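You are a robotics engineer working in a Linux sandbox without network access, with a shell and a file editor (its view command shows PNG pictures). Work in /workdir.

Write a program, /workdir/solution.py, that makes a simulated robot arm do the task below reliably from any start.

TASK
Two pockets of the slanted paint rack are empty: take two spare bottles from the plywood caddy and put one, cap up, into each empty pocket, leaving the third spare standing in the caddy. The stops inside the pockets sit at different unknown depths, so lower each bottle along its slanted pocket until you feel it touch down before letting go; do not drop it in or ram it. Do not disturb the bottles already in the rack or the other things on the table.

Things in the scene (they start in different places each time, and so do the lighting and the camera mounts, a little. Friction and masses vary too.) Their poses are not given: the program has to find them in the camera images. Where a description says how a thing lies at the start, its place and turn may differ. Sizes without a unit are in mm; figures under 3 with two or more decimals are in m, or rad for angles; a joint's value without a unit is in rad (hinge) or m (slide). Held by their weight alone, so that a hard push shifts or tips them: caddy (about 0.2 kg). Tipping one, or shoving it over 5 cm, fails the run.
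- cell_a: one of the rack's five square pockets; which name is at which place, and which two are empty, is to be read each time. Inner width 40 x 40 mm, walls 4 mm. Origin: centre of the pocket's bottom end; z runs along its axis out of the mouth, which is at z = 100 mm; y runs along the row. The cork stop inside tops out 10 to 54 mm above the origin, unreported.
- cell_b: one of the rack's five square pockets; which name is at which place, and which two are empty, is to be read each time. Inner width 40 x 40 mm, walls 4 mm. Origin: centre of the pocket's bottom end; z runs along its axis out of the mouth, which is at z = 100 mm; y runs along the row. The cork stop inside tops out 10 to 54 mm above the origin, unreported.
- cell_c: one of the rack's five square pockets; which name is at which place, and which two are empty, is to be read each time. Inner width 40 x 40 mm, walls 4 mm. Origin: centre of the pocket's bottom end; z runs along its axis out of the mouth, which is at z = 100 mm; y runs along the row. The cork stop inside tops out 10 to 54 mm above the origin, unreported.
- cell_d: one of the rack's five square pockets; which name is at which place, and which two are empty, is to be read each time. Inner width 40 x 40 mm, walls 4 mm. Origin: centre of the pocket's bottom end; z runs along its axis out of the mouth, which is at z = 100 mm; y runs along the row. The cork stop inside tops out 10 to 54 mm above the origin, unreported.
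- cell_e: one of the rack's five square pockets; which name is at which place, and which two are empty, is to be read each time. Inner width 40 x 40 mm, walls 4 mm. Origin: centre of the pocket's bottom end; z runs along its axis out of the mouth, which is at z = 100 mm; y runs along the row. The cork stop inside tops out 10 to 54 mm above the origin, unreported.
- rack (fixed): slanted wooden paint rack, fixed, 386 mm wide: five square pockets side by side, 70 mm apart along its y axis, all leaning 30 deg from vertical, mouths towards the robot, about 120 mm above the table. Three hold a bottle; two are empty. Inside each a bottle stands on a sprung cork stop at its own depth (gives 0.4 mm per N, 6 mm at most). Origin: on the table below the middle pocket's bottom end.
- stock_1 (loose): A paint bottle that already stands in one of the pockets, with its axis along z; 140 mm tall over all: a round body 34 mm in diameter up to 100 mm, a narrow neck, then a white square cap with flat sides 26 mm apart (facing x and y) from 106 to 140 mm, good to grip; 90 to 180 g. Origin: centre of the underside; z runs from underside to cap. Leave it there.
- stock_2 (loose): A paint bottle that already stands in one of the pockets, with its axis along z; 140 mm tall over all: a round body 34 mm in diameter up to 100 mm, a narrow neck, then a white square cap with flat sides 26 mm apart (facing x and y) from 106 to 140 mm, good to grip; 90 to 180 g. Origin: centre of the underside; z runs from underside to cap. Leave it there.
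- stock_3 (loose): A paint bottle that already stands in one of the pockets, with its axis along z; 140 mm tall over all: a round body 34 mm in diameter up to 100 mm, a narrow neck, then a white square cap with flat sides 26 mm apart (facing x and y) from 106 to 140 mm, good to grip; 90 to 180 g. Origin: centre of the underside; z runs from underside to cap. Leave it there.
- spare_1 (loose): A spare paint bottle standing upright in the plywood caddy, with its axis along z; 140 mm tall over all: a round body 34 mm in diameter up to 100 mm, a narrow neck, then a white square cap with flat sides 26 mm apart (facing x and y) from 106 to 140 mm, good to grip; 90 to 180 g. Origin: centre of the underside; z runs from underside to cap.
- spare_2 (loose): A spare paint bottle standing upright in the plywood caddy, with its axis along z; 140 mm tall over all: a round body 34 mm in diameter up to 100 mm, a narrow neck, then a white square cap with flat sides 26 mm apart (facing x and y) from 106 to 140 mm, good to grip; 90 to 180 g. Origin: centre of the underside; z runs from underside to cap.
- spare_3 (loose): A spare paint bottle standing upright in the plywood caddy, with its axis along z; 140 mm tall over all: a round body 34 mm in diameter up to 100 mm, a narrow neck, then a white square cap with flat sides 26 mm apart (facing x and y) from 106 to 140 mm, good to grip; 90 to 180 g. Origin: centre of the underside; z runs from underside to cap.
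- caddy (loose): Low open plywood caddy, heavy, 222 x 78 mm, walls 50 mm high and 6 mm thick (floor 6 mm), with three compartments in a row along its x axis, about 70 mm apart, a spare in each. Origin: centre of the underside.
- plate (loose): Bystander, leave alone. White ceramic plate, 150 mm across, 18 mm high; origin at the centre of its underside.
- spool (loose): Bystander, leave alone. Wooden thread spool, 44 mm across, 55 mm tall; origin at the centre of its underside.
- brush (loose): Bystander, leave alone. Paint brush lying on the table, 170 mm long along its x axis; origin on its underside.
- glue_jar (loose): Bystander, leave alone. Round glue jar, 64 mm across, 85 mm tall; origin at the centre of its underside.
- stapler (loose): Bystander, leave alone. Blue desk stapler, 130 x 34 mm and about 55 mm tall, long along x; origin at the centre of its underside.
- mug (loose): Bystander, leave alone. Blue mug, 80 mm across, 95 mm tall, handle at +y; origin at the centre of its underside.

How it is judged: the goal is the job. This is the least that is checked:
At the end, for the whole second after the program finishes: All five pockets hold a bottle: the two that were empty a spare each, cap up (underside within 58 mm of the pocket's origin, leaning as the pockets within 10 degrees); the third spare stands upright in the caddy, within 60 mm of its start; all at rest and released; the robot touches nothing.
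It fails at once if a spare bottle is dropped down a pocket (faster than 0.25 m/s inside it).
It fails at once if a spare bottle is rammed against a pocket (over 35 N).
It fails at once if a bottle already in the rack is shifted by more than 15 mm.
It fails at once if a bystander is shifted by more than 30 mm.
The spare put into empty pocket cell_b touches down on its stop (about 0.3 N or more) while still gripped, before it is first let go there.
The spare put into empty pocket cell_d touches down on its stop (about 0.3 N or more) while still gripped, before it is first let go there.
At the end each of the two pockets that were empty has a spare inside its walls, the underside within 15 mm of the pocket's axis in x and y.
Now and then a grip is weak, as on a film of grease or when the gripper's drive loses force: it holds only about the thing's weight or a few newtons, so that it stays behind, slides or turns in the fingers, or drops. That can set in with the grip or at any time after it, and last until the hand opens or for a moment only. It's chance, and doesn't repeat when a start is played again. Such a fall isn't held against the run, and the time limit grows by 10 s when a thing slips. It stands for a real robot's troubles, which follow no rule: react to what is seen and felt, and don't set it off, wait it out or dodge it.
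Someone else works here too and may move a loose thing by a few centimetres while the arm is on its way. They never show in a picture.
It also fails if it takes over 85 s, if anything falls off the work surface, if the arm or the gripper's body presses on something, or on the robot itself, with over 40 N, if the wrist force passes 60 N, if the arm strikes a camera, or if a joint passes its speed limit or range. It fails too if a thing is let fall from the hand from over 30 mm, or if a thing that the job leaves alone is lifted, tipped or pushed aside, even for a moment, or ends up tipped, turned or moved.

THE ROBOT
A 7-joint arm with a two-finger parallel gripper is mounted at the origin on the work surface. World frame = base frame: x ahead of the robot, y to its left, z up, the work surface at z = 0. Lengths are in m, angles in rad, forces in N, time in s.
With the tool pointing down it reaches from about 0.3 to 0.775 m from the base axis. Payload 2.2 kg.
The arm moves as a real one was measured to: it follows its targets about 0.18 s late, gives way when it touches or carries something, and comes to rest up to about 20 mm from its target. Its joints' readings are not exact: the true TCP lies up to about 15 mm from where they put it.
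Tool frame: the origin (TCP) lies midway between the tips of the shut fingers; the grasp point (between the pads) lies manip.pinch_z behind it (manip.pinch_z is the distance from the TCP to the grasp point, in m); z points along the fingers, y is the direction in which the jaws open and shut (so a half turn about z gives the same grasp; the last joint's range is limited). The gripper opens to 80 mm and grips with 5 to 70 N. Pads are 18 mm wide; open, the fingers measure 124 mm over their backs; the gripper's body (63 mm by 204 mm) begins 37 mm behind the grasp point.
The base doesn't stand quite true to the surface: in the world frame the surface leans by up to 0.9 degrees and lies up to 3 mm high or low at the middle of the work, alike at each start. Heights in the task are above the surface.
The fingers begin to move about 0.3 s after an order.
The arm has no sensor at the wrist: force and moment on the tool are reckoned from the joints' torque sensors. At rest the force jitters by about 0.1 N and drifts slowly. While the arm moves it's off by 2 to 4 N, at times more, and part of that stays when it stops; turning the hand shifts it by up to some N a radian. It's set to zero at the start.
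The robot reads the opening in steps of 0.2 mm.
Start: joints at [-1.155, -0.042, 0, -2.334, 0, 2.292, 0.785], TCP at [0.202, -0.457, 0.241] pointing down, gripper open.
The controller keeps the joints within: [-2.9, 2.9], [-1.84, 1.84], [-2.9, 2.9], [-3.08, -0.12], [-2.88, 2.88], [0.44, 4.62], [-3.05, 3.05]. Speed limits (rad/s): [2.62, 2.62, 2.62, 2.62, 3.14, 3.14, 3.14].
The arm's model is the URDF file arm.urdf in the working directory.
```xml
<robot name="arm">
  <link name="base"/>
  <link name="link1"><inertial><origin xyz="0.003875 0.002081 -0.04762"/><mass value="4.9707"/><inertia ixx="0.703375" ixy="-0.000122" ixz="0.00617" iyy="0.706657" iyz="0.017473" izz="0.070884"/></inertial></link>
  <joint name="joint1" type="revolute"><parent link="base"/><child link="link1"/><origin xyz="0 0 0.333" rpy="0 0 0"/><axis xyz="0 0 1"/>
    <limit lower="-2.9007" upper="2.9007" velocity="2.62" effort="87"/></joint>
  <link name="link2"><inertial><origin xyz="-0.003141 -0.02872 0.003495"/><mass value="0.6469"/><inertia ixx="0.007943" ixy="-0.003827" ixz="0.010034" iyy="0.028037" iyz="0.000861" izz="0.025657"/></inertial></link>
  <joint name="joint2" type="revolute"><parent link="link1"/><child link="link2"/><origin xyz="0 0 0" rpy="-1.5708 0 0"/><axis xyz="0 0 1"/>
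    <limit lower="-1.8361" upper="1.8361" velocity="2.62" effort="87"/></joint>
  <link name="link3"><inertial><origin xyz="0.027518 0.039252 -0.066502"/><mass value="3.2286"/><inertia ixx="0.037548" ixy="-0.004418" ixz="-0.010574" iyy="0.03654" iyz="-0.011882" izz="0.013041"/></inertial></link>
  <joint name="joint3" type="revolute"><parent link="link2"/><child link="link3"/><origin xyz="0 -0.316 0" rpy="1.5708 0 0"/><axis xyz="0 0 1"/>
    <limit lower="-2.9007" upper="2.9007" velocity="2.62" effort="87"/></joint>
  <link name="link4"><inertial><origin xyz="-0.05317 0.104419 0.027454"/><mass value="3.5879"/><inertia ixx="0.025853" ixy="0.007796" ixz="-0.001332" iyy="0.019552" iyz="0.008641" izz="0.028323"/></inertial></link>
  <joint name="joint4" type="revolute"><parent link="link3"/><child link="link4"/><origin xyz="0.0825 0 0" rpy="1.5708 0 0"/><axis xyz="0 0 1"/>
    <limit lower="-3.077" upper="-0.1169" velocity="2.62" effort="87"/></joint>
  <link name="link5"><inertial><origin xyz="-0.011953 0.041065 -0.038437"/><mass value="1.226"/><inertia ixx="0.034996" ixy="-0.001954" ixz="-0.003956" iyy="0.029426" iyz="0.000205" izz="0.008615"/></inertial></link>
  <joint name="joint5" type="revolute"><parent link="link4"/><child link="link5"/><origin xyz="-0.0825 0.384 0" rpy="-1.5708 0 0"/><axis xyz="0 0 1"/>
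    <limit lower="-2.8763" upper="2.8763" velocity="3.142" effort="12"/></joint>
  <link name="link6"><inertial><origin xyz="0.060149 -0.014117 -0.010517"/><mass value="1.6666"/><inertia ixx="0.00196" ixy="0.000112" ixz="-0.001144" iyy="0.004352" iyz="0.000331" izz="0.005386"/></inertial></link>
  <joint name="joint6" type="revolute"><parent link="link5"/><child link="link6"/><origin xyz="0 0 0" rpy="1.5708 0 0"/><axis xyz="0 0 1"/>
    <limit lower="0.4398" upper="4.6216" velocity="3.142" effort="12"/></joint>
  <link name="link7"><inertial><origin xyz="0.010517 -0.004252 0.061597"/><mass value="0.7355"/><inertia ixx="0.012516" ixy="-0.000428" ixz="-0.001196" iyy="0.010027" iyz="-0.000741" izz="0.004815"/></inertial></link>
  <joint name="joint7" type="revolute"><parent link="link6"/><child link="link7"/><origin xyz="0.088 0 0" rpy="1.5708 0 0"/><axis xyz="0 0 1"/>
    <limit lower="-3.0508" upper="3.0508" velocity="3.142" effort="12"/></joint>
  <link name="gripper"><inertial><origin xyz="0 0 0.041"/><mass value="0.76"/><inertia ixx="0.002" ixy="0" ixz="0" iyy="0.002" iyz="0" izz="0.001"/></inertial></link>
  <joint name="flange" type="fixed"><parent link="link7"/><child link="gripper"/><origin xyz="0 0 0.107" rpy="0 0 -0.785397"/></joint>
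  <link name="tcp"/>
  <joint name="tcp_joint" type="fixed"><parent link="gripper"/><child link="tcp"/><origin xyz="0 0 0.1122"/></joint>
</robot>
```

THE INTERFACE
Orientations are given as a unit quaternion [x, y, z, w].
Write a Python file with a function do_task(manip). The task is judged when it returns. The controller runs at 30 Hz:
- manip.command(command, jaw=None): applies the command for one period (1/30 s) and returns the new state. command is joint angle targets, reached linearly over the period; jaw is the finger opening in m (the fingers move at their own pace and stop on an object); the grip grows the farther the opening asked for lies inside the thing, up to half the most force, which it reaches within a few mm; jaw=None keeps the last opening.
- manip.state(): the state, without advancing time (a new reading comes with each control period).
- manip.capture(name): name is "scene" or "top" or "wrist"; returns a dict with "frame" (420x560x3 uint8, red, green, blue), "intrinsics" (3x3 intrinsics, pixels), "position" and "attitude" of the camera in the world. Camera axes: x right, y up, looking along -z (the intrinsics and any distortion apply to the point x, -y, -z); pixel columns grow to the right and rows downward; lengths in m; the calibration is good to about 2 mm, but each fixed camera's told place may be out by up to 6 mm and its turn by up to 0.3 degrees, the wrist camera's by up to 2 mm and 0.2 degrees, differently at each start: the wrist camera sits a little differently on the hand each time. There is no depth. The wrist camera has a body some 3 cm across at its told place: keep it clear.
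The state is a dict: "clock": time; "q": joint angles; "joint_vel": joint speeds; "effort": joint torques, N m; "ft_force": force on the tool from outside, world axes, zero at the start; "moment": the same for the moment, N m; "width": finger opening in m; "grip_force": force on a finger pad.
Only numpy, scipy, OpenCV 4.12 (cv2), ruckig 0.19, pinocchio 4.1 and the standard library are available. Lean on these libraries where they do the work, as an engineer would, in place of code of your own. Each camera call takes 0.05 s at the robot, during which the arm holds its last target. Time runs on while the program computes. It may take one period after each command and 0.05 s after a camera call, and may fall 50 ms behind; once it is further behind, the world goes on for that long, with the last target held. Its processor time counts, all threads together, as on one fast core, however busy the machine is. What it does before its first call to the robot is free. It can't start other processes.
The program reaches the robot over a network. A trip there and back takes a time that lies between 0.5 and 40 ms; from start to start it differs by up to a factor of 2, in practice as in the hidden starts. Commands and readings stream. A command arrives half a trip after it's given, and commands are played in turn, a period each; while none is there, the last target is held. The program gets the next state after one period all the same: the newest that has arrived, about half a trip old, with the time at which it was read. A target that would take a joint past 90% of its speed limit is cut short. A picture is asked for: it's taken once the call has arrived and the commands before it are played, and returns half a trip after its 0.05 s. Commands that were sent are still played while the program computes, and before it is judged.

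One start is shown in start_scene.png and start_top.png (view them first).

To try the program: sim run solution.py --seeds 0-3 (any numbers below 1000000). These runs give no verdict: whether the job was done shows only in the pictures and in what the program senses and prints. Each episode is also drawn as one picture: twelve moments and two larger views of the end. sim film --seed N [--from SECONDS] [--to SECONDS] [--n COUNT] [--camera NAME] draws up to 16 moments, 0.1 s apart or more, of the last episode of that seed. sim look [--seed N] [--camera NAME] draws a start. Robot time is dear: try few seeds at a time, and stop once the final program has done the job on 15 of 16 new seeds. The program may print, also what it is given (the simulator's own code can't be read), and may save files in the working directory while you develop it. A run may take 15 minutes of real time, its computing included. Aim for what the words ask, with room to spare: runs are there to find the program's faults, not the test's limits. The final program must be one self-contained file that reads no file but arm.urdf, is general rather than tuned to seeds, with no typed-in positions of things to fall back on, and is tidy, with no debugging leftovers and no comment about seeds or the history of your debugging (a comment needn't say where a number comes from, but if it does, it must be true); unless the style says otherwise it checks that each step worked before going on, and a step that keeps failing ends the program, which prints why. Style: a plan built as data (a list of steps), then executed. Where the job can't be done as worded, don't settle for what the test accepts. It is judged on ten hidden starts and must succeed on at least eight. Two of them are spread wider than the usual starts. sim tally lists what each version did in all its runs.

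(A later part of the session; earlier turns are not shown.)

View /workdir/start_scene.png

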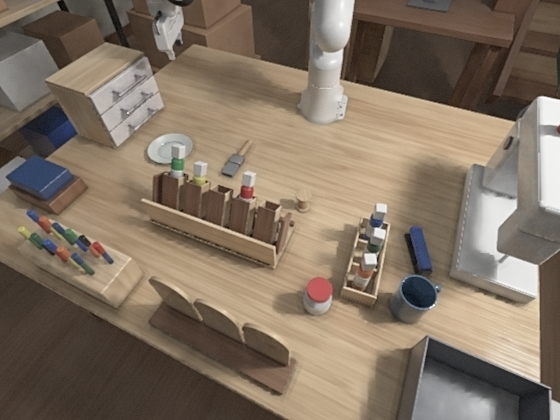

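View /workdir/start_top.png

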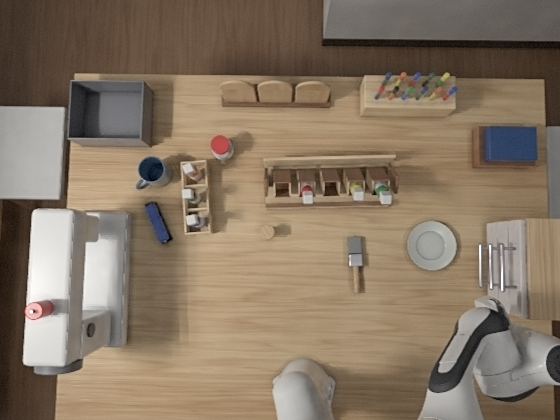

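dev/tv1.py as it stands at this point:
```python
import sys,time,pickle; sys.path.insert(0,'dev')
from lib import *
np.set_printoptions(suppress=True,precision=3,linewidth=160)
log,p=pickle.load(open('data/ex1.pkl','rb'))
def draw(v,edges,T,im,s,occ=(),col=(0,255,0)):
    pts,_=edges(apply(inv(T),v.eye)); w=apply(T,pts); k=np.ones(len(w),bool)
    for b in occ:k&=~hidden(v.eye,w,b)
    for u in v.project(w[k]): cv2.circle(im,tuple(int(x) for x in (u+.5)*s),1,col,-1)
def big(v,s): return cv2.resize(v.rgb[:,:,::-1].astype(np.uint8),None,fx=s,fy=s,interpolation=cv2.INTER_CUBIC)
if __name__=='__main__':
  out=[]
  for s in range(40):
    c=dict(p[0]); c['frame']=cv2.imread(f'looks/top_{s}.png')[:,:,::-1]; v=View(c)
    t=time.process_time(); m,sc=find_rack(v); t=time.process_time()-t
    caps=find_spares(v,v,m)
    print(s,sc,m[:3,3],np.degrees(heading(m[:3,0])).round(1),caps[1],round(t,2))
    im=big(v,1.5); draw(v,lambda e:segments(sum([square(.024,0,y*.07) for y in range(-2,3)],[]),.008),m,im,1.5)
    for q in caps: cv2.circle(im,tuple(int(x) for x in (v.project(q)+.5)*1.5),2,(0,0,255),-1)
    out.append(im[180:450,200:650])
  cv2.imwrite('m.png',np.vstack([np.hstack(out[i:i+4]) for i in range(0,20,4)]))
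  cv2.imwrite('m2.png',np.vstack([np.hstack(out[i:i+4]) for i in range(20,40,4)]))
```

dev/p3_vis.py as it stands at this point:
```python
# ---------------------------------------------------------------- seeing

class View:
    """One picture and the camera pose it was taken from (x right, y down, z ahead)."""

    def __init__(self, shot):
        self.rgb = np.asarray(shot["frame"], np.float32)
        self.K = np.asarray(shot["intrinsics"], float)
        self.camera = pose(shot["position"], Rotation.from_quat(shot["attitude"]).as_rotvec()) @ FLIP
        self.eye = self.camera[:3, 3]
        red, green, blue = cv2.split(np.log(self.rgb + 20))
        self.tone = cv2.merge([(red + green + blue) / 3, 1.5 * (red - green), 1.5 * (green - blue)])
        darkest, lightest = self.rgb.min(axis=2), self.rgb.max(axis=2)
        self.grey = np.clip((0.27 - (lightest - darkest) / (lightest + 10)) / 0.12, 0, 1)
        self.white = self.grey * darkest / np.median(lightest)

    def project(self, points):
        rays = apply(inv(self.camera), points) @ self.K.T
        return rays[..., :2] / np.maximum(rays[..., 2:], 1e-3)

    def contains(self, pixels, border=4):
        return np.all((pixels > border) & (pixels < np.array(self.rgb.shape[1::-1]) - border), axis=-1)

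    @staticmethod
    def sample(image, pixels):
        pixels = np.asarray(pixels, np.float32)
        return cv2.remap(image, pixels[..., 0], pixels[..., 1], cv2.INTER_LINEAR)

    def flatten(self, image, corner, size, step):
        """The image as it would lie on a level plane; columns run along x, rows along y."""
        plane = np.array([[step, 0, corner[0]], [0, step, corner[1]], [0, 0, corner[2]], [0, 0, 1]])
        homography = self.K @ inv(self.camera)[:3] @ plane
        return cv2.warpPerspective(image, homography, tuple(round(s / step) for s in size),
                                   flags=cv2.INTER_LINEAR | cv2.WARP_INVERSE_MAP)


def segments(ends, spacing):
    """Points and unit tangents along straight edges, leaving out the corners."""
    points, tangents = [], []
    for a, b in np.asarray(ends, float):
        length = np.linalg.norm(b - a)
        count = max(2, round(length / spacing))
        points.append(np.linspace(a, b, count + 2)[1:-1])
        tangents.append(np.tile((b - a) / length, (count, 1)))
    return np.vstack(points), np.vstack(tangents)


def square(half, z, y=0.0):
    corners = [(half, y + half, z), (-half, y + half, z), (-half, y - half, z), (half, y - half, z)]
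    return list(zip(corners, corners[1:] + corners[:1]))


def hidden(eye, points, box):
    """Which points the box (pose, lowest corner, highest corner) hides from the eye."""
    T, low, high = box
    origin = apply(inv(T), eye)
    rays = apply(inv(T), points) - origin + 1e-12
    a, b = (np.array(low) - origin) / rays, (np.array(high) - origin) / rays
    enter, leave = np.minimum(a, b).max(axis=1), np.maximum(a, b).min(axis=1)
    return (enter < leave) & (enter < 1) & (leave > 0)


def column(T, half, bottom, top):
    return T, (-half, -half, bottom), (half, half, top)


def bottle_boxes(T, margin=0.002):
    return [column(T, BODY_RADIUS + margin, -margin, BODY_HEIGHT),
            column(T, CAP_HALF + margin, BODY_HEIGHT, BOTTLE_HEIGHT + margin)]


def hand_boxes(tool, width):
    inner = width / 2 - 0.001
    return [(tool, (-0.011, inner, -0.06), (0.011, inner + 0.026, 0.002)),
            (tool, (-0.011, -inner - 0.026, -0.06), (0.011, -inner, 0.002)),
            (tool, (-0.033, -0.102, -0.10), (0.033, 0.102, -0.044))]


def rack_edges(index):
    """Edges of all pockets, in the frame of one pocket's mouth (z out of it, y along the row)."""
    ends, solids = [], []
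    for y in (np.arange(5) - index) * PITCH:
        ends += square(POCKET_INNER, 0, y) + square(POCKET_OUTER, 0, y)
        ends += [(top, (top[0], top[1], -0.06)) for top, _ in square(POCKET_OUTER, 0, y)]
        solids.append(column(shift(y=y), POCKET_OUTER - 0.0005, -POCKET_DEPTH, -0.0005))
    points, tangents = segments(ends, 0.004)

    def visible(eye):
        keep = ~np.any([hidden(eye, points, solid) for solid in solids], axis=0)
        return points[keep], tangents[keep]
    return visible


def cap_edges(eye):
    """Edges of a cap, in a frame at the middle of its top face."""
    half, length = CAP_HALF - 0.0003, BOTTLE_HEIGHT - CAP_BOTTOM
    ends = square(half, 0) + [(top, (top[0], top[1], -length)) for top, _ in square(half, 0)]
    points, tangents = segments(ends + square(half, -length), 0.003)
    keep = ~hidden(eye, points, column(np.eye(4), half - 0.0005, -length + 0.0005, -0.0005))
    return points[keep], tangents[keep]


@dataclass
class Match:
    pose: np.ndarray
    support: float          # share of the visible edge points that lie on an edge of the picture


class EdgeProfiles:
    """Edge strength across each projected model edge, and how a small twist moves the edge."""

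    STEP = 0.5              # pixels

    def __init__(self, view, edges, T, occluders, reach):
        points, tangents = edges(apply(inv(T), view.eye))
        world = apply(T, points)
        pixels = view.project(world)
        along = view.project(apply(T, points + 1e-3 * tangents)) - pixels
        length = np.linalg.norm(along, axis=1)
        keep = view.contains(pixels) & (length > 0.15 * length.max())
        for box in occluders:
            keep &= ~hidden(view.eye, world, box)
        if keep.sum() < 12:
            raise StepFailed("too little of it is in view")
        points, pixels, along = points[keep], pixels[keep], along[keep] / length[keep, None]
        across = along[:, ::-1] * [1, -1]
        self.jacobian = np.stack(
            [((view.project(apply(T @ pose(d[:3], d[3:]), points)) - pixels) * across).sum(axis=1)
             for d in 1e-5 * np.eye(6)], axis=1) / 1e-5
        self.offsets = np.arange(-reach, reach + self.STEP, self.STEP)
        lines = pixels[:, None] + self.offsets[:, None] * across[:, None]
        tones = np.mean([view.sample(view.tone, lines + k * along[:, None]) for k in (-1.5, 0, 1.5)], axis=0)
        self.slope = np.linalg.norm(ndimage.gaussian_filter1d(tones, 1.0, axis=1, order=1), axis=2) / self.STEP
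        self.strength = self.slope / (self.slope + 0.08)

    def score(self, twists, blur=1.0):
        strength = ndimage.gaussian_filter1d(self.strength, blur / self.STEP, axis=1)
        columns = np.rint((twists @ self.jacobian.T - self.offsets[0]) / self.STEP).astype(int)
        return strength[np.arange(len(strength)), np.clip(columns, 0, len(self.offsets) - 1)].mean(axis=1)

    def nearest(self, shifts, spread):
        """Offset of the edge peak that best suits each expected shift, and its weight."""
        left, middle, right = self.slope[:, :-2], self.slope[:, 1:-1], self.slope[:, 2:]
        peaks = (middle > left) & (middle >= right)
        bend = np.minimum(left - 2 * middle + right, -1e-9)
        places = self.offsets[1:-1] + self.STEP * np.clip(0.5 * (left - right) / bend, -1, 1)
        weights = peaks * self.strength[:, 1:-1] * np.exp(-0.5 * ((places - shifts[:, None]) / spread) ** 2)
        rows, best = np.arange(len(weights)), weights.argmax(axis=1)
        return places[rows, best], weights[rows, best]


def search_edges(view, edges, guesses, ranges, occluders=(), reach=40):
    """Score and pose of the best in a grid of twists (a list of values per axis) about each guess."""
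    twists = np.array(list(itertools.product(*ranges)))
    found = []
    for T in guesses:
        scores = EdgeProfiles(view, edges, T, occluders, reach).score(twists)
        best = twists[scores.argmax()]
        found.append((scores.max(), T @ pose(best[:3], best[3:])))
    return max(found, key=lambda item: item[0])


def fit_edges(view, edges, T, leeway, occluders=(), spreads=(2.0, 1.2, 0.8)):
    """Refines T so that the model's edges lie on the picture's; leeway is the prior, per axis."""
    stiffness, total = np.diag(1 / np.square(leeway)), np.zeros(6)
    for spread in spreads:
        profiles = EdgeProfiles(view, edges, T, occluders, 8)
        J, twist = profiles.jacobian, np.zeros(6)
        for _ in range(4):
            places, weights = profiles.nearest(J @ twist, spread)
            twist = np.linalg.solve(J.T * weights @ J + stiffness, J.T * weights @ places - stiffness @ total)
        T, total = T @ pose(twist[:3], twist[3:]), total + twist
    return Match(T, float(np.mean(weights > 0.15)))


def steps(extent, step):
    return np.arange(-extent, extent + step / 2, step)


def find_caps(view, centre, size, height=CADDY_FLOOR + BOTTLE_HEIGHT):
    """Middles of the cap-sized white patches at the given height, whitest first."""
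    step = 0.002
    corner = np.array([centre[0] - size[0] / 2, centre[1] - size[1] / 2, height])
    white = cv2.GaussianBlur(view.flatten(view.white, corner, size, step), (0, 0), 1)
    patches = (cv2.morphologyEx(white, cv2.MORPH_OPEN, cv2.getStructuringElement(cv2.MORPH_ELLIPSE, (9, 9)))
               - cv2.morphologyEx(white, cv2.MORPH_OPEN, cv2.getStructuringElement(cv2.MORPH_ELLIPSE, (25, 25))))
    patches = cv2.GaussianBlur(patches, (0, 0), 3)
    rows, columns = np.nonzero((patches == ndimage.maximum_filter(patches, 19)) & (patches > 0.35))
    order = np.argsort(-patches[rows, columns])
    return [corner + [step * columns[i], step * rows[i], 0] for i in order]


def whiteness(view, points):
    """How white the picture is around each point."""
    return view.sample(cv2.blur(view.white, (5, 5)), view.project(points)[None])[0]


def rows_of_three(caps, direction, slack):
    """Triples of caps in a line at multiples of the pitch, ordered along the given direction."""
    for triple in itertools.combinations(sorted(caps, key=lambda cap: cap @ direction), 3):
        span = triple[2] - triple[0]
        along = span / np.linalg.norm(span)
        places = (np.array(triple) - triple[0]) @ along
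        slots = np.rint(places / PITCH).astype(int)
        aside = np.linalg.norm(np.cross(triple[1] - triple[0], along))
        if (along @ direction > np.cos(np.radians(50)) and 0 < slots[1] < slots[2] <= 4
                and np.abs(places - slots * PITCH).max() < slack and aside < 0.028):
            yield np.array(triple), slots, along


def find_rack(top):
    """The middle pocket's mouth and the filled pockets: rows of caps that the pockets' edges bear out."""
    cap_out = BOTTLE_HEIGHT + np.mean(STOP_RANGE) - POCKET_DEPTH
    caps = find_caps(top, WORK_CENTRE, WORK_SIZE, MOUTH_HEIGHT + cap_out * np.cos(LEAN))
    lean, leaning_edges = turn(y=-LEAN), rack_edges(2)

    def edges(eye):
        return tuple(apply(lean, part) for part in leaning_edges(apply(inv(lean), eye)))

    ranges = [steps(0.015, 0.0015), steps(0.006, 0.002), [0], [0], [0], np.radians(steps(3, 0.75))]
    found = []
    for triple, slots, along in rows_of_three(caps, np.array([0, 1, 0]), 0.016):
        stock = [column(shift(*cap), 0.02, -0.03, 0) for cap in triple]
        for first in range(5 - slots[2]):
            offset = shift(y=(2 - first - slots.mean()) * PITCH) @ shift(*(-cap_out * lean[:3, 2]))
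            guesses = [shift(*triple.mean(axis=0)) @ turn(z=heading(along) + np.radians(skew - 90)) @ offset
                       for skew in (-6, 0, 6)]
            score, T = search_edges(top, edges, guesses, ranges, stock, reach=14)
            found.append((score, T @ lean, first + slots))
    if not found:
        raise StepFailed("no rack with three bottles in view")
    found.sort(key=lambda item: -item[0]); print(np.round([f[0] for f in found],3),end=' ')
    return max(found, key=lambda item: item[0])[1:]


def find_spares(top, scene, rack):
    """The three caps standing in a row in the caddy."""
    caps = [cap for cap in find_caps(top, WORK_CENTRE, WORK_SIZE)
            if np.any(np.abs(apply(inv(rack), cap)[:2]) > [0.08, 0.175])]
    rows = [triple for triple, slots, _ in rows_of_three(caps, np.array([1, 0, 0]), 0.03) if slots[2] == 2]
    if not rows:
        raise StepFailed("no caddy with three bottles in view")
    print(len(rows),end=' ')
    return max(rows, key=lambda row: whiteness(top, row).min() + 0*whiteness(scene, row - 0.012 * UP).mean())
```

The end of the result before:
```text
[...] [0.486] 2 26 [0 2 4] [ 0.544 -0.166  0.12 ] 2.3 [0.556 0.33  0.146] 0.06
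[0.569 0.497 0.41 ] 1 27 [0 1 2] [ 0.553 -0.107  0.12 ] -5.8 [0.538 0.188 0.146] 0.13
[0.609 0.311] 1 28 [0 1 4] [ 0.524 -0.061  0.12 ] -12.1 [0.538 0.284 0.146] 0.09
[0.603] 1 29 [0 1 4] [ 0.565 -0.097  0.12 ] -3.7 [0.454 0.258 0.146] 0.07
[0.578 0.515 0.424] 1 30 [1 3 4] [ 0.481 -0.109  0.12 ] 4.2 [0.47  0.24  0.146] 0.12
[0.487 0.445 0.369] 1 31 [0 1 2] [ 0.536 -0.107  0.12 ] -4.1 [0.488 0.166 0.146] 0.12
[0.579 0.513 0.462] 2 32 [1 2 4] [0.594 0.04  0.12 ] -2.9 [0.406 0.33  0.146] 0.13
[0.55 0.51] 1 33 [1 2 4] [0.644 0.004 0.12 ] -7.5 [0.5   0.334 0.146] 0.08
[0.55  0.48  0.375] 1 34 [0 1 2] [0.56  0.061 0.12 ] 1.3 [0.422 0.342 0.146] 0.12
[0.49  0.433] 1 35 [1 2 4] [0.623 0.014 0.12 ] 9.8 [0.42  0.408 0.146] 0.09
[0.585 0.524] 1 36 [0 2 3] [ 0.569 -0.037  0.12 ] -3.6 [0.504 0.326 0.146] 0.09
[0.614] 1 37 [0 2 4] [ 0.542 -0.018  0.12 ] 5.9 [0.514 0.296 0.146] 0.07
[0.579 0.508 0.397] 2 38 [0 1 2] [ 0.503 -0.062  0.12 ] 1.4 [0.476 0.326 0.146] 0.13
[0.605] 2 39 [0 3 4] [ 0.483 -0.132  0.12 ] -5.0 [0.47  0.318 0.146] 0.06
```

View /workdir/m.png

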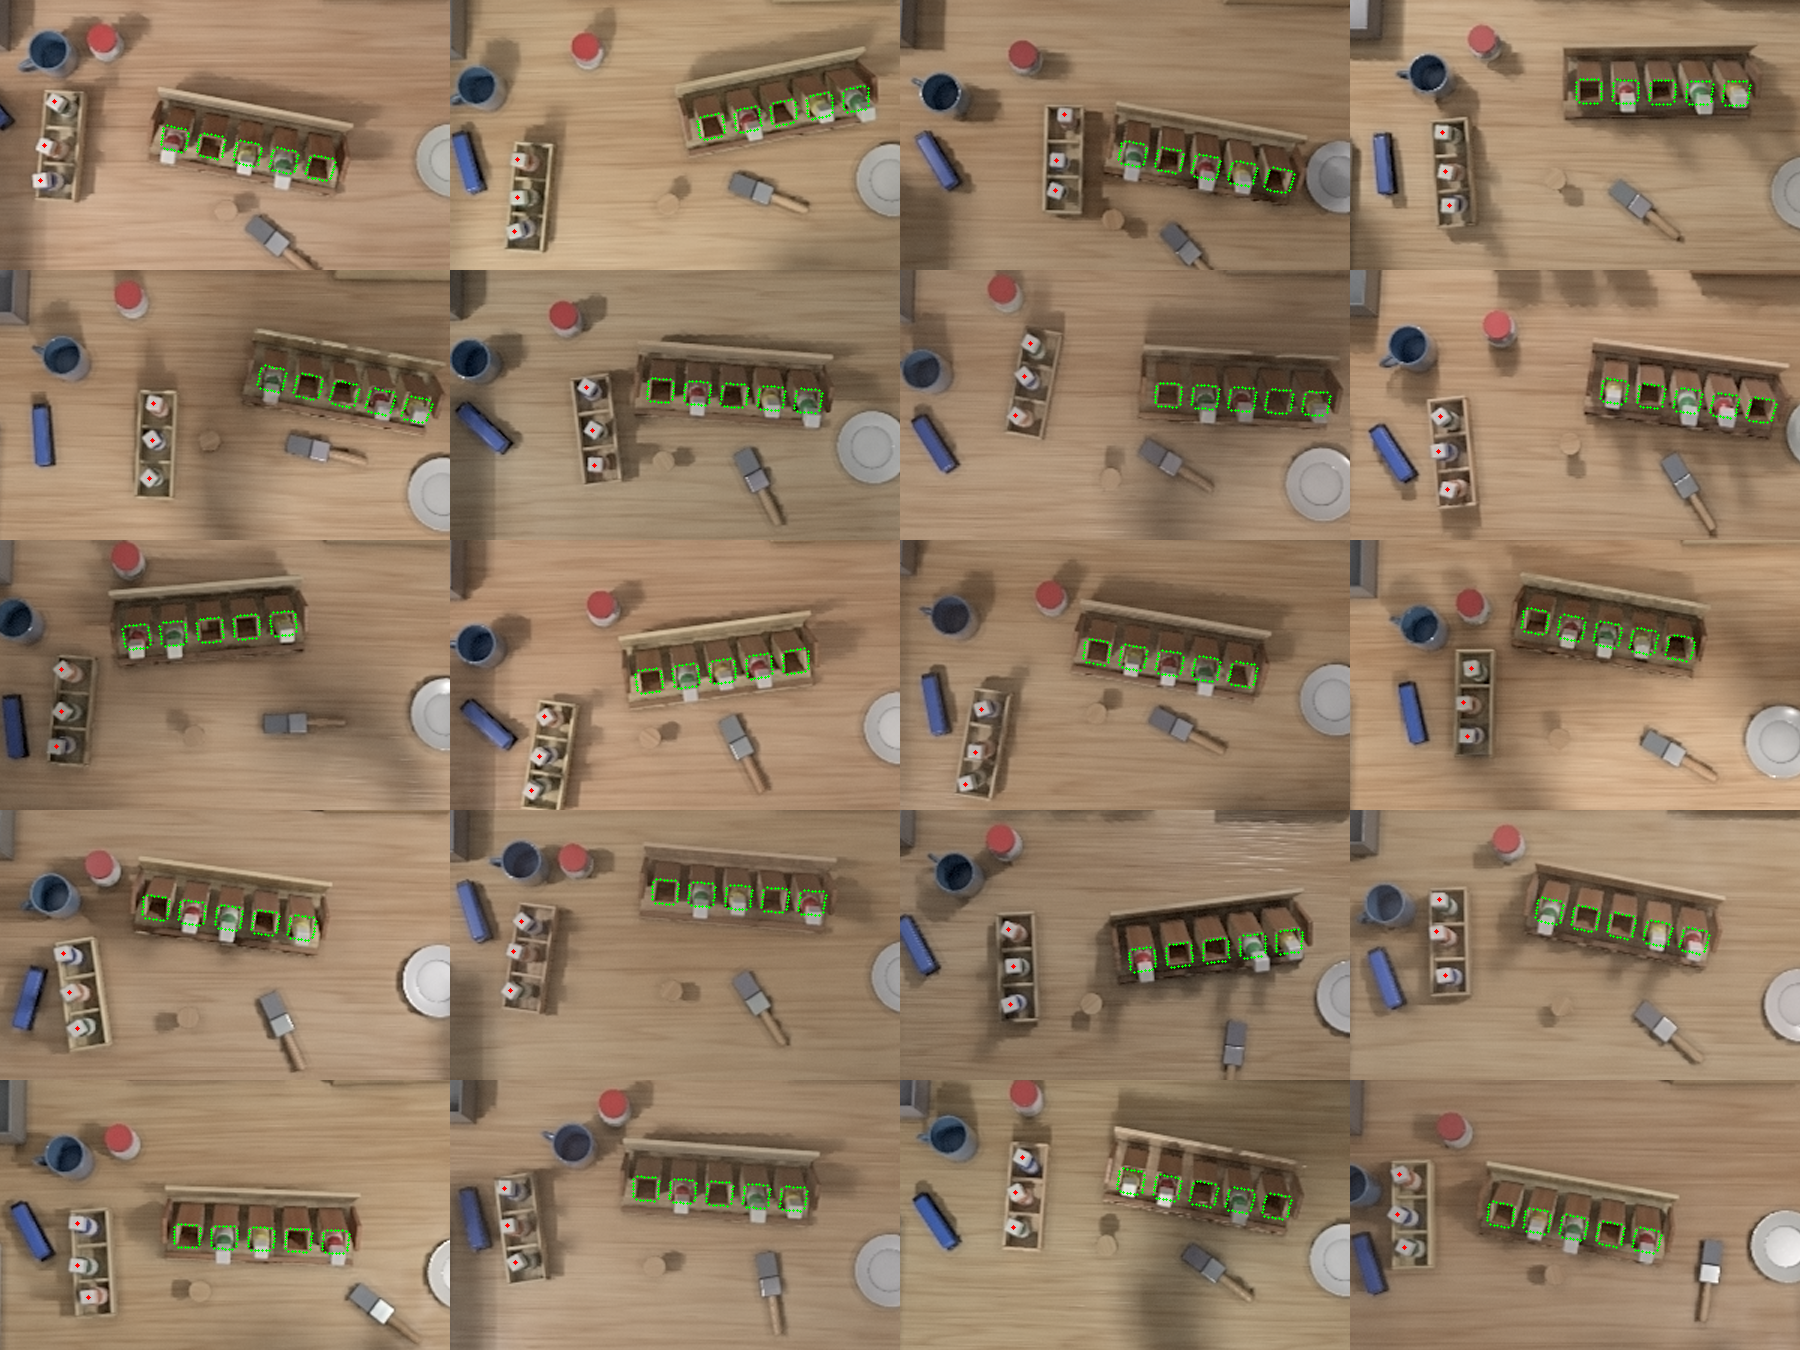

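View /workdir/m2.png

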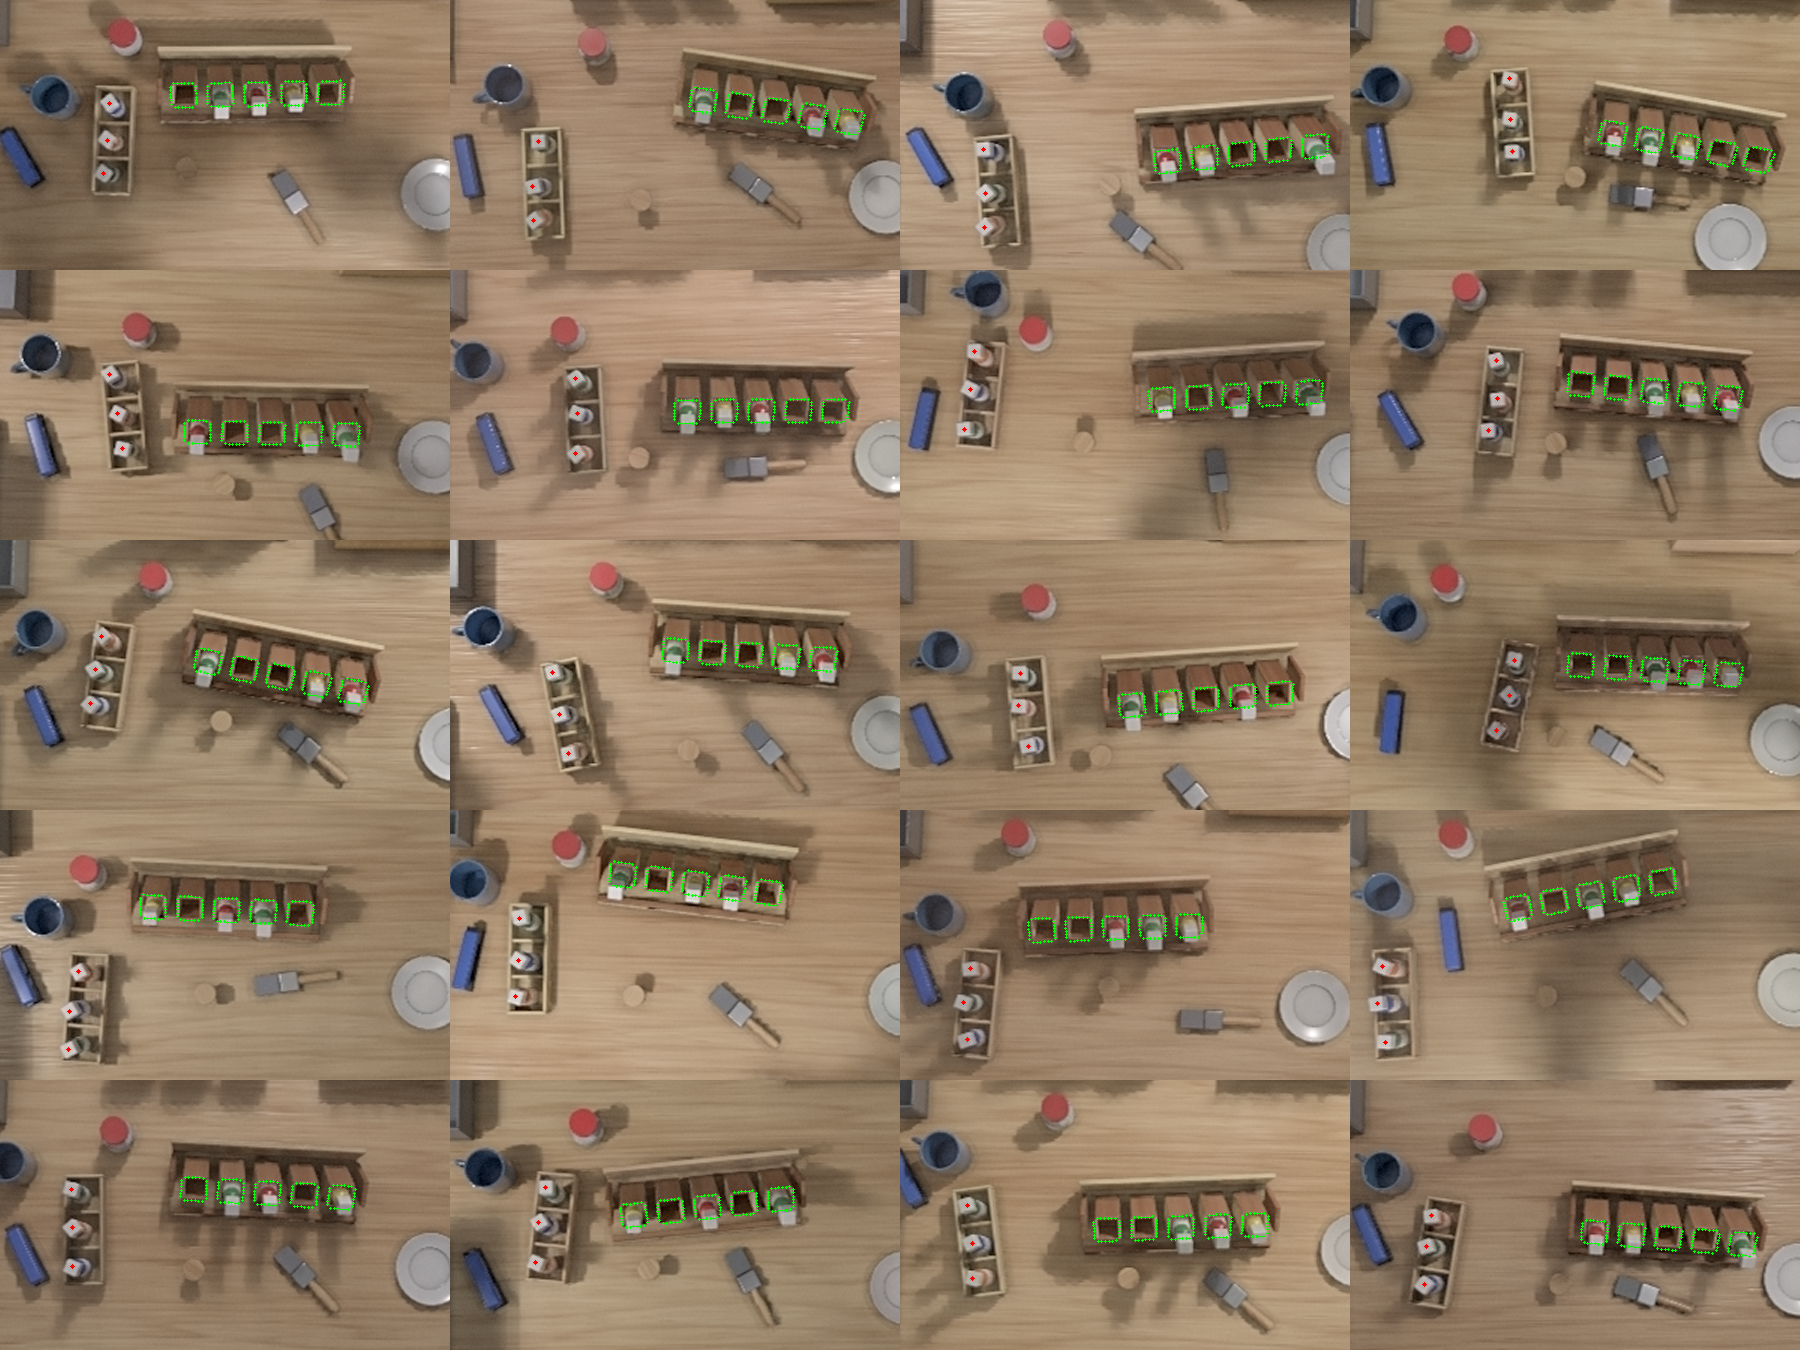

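```bash
cd /workdir; sed -i '/found.sort(key/d; /print(len(rows)/d; s/ + 0\*whiteness(scene, row - 0.012 \* UP).mean())/ + whiteness(scene, row - 0.012 * UP).min())/' dev/p3_vis.py; cat dev/p1_head.py dev/p2_arm.py dev/p3_vis.py > dev/lib.py
cat > dev/tv2.py <<'E'
import sys; sys.path.insert(0,'dev')
from tv1 import *
kin=Kinematics()
top=View(p[0]); scene=View(p[1]); m,filled=find_rack(top); sp=find_spares(top,scene,m); print(sp,whiteness(scene,sp-.012*UP))
out=[]
for i in (4,5,6,7):
    v=View(p[i]); tool=kin.forward(p[i]['state']['q']); occ=hand_boxes(tool,p[i]['state']['width'])
    for k in filled: occ+=bottle_boxes(m@shift(y=(k-2)*.07,z=-.06))
    t=time.process_time(); e=rack_edges(2)
    sc,T=search_edges(v,e,[m],[steps(.02,.0015)]*2+[steps(.016,.004),[0],[0],[0]],occ,reach=50)
    sc2,T=search_edges(v,e,[T],[steps(.005,.001)]*2+[steps(.004,.002)]+[np.radians(steps(1,1)),[0],np.radians(steps(1.5,.5))],occ,reach=16)
    M=fit_edges(v,e,T,[.01]*3+[.01]*3,occ); d=inv(m)@M.pose
    print(i,round(sc,2),round(sc2,2),M.support,M.pose[:3,3]*1e3,np.degrees(pin.log3(d[:3,:3])),time.process_time()-t)
    im=big(v,2); draw(v,e,M.pose,im,2,occ); out.append(im[:600,100:1000])
for i in (8,9):
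    v=View(p[i]); im=big(v,2)
    for c in find_caps(v,sp[1],(.3,.2)):
        t=time.process_time()
        sc,T=search_edges(v,cap_edges,[shift(*c)@turn(z=a) for a in np.radians(np.arange(0,90,15))],[steps(.009,.001)]*2+[steps(.012,.006),[0],[0],np.radians([-5,0,5])],reach=30)
        M=fit_edges(v,cap_edges,T,[.01,.01,.01,.003,.003,.2]); print(c,round(sc,2),M.support,M.pose[:3,3]*1e3,np.degrees(heading(M.pose[:3,0])),time.process_time()-t)
        draw(v,cap_edges,M.pose,im,2)
    out.append(im[:600,100:1000])
cv2.imwrite('m.png',np.vstack([np.hstack(out[i:i+2]) for i in (0,2,4)]))
E
OMP_NUM_THREADS=1 python3 dev/tv2.py
```

View /workdir/m.png

```text
[[0.444 0.384 0.146]
 [0.508 0.378 0.146]
 [0.59  0.36  0.146]] [0.904 1.036 1.194]
4 0.54 0.58 0.9572815533980582 [494.498  -5.107 127.673] [-0.358 -0.673  0.167] 0.2513577229999999
5 0.55 0.56 0.8620689655172413 [505.185   9.474 105.53 ] [ 1.34  -0.992  0.157] 0.07107137499999994
6 0.58 0.61 0.9922178988326849 [493.132   4.06  126.489] [ 0.121 -0.929  0.11 ] 0.07614401900000001
7 0.56 0.53 0.9285714285714286 [494.575  -1.187 128.981] [-0.383  0.524  0.427] 0.07404870699999999
[0.45  0.382 0.146] 0.51 0.7283950617283951 [451.042 381.243 151.945] 4.082723118638594 0.03876606000000016
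[0.514 0.376 0.146] 0.61 0.9565217391304348 [513.724 373.664 156.052] 67.90020629965713 0.026839010999999857
[0.448 0.384 0.146] 0.49 0.8395061728395061 [447.722 382.575 147.524] 6.07528468673409 0.037880688999999856
[0.512 0.376 0.146] 0.59 1.0 [512.    374.864 151.902] 68.61561636779057 0.03058119299999995
[0.358 0.476 0.146] 0.18 0.3950617283950617 [350.85  471.944 131.084] 0.6089322240781334 0.03719105899999997
[0.414 0.476 0.146] 0.22 0.29577464788732394 [424.41  483.753 138.809] 73.91504819388881 0.033694845999999945
[0.474 0.476 0.146] 0.21 0.2 [482.628 477.938 162.219] 15.930058390533054 0.02761405200000011
[0.358 0.384 0.146] 0.39 0.7037037037037037 [359.116 374.13  149.765] 47.89764318576444 0.03606814800000002
```

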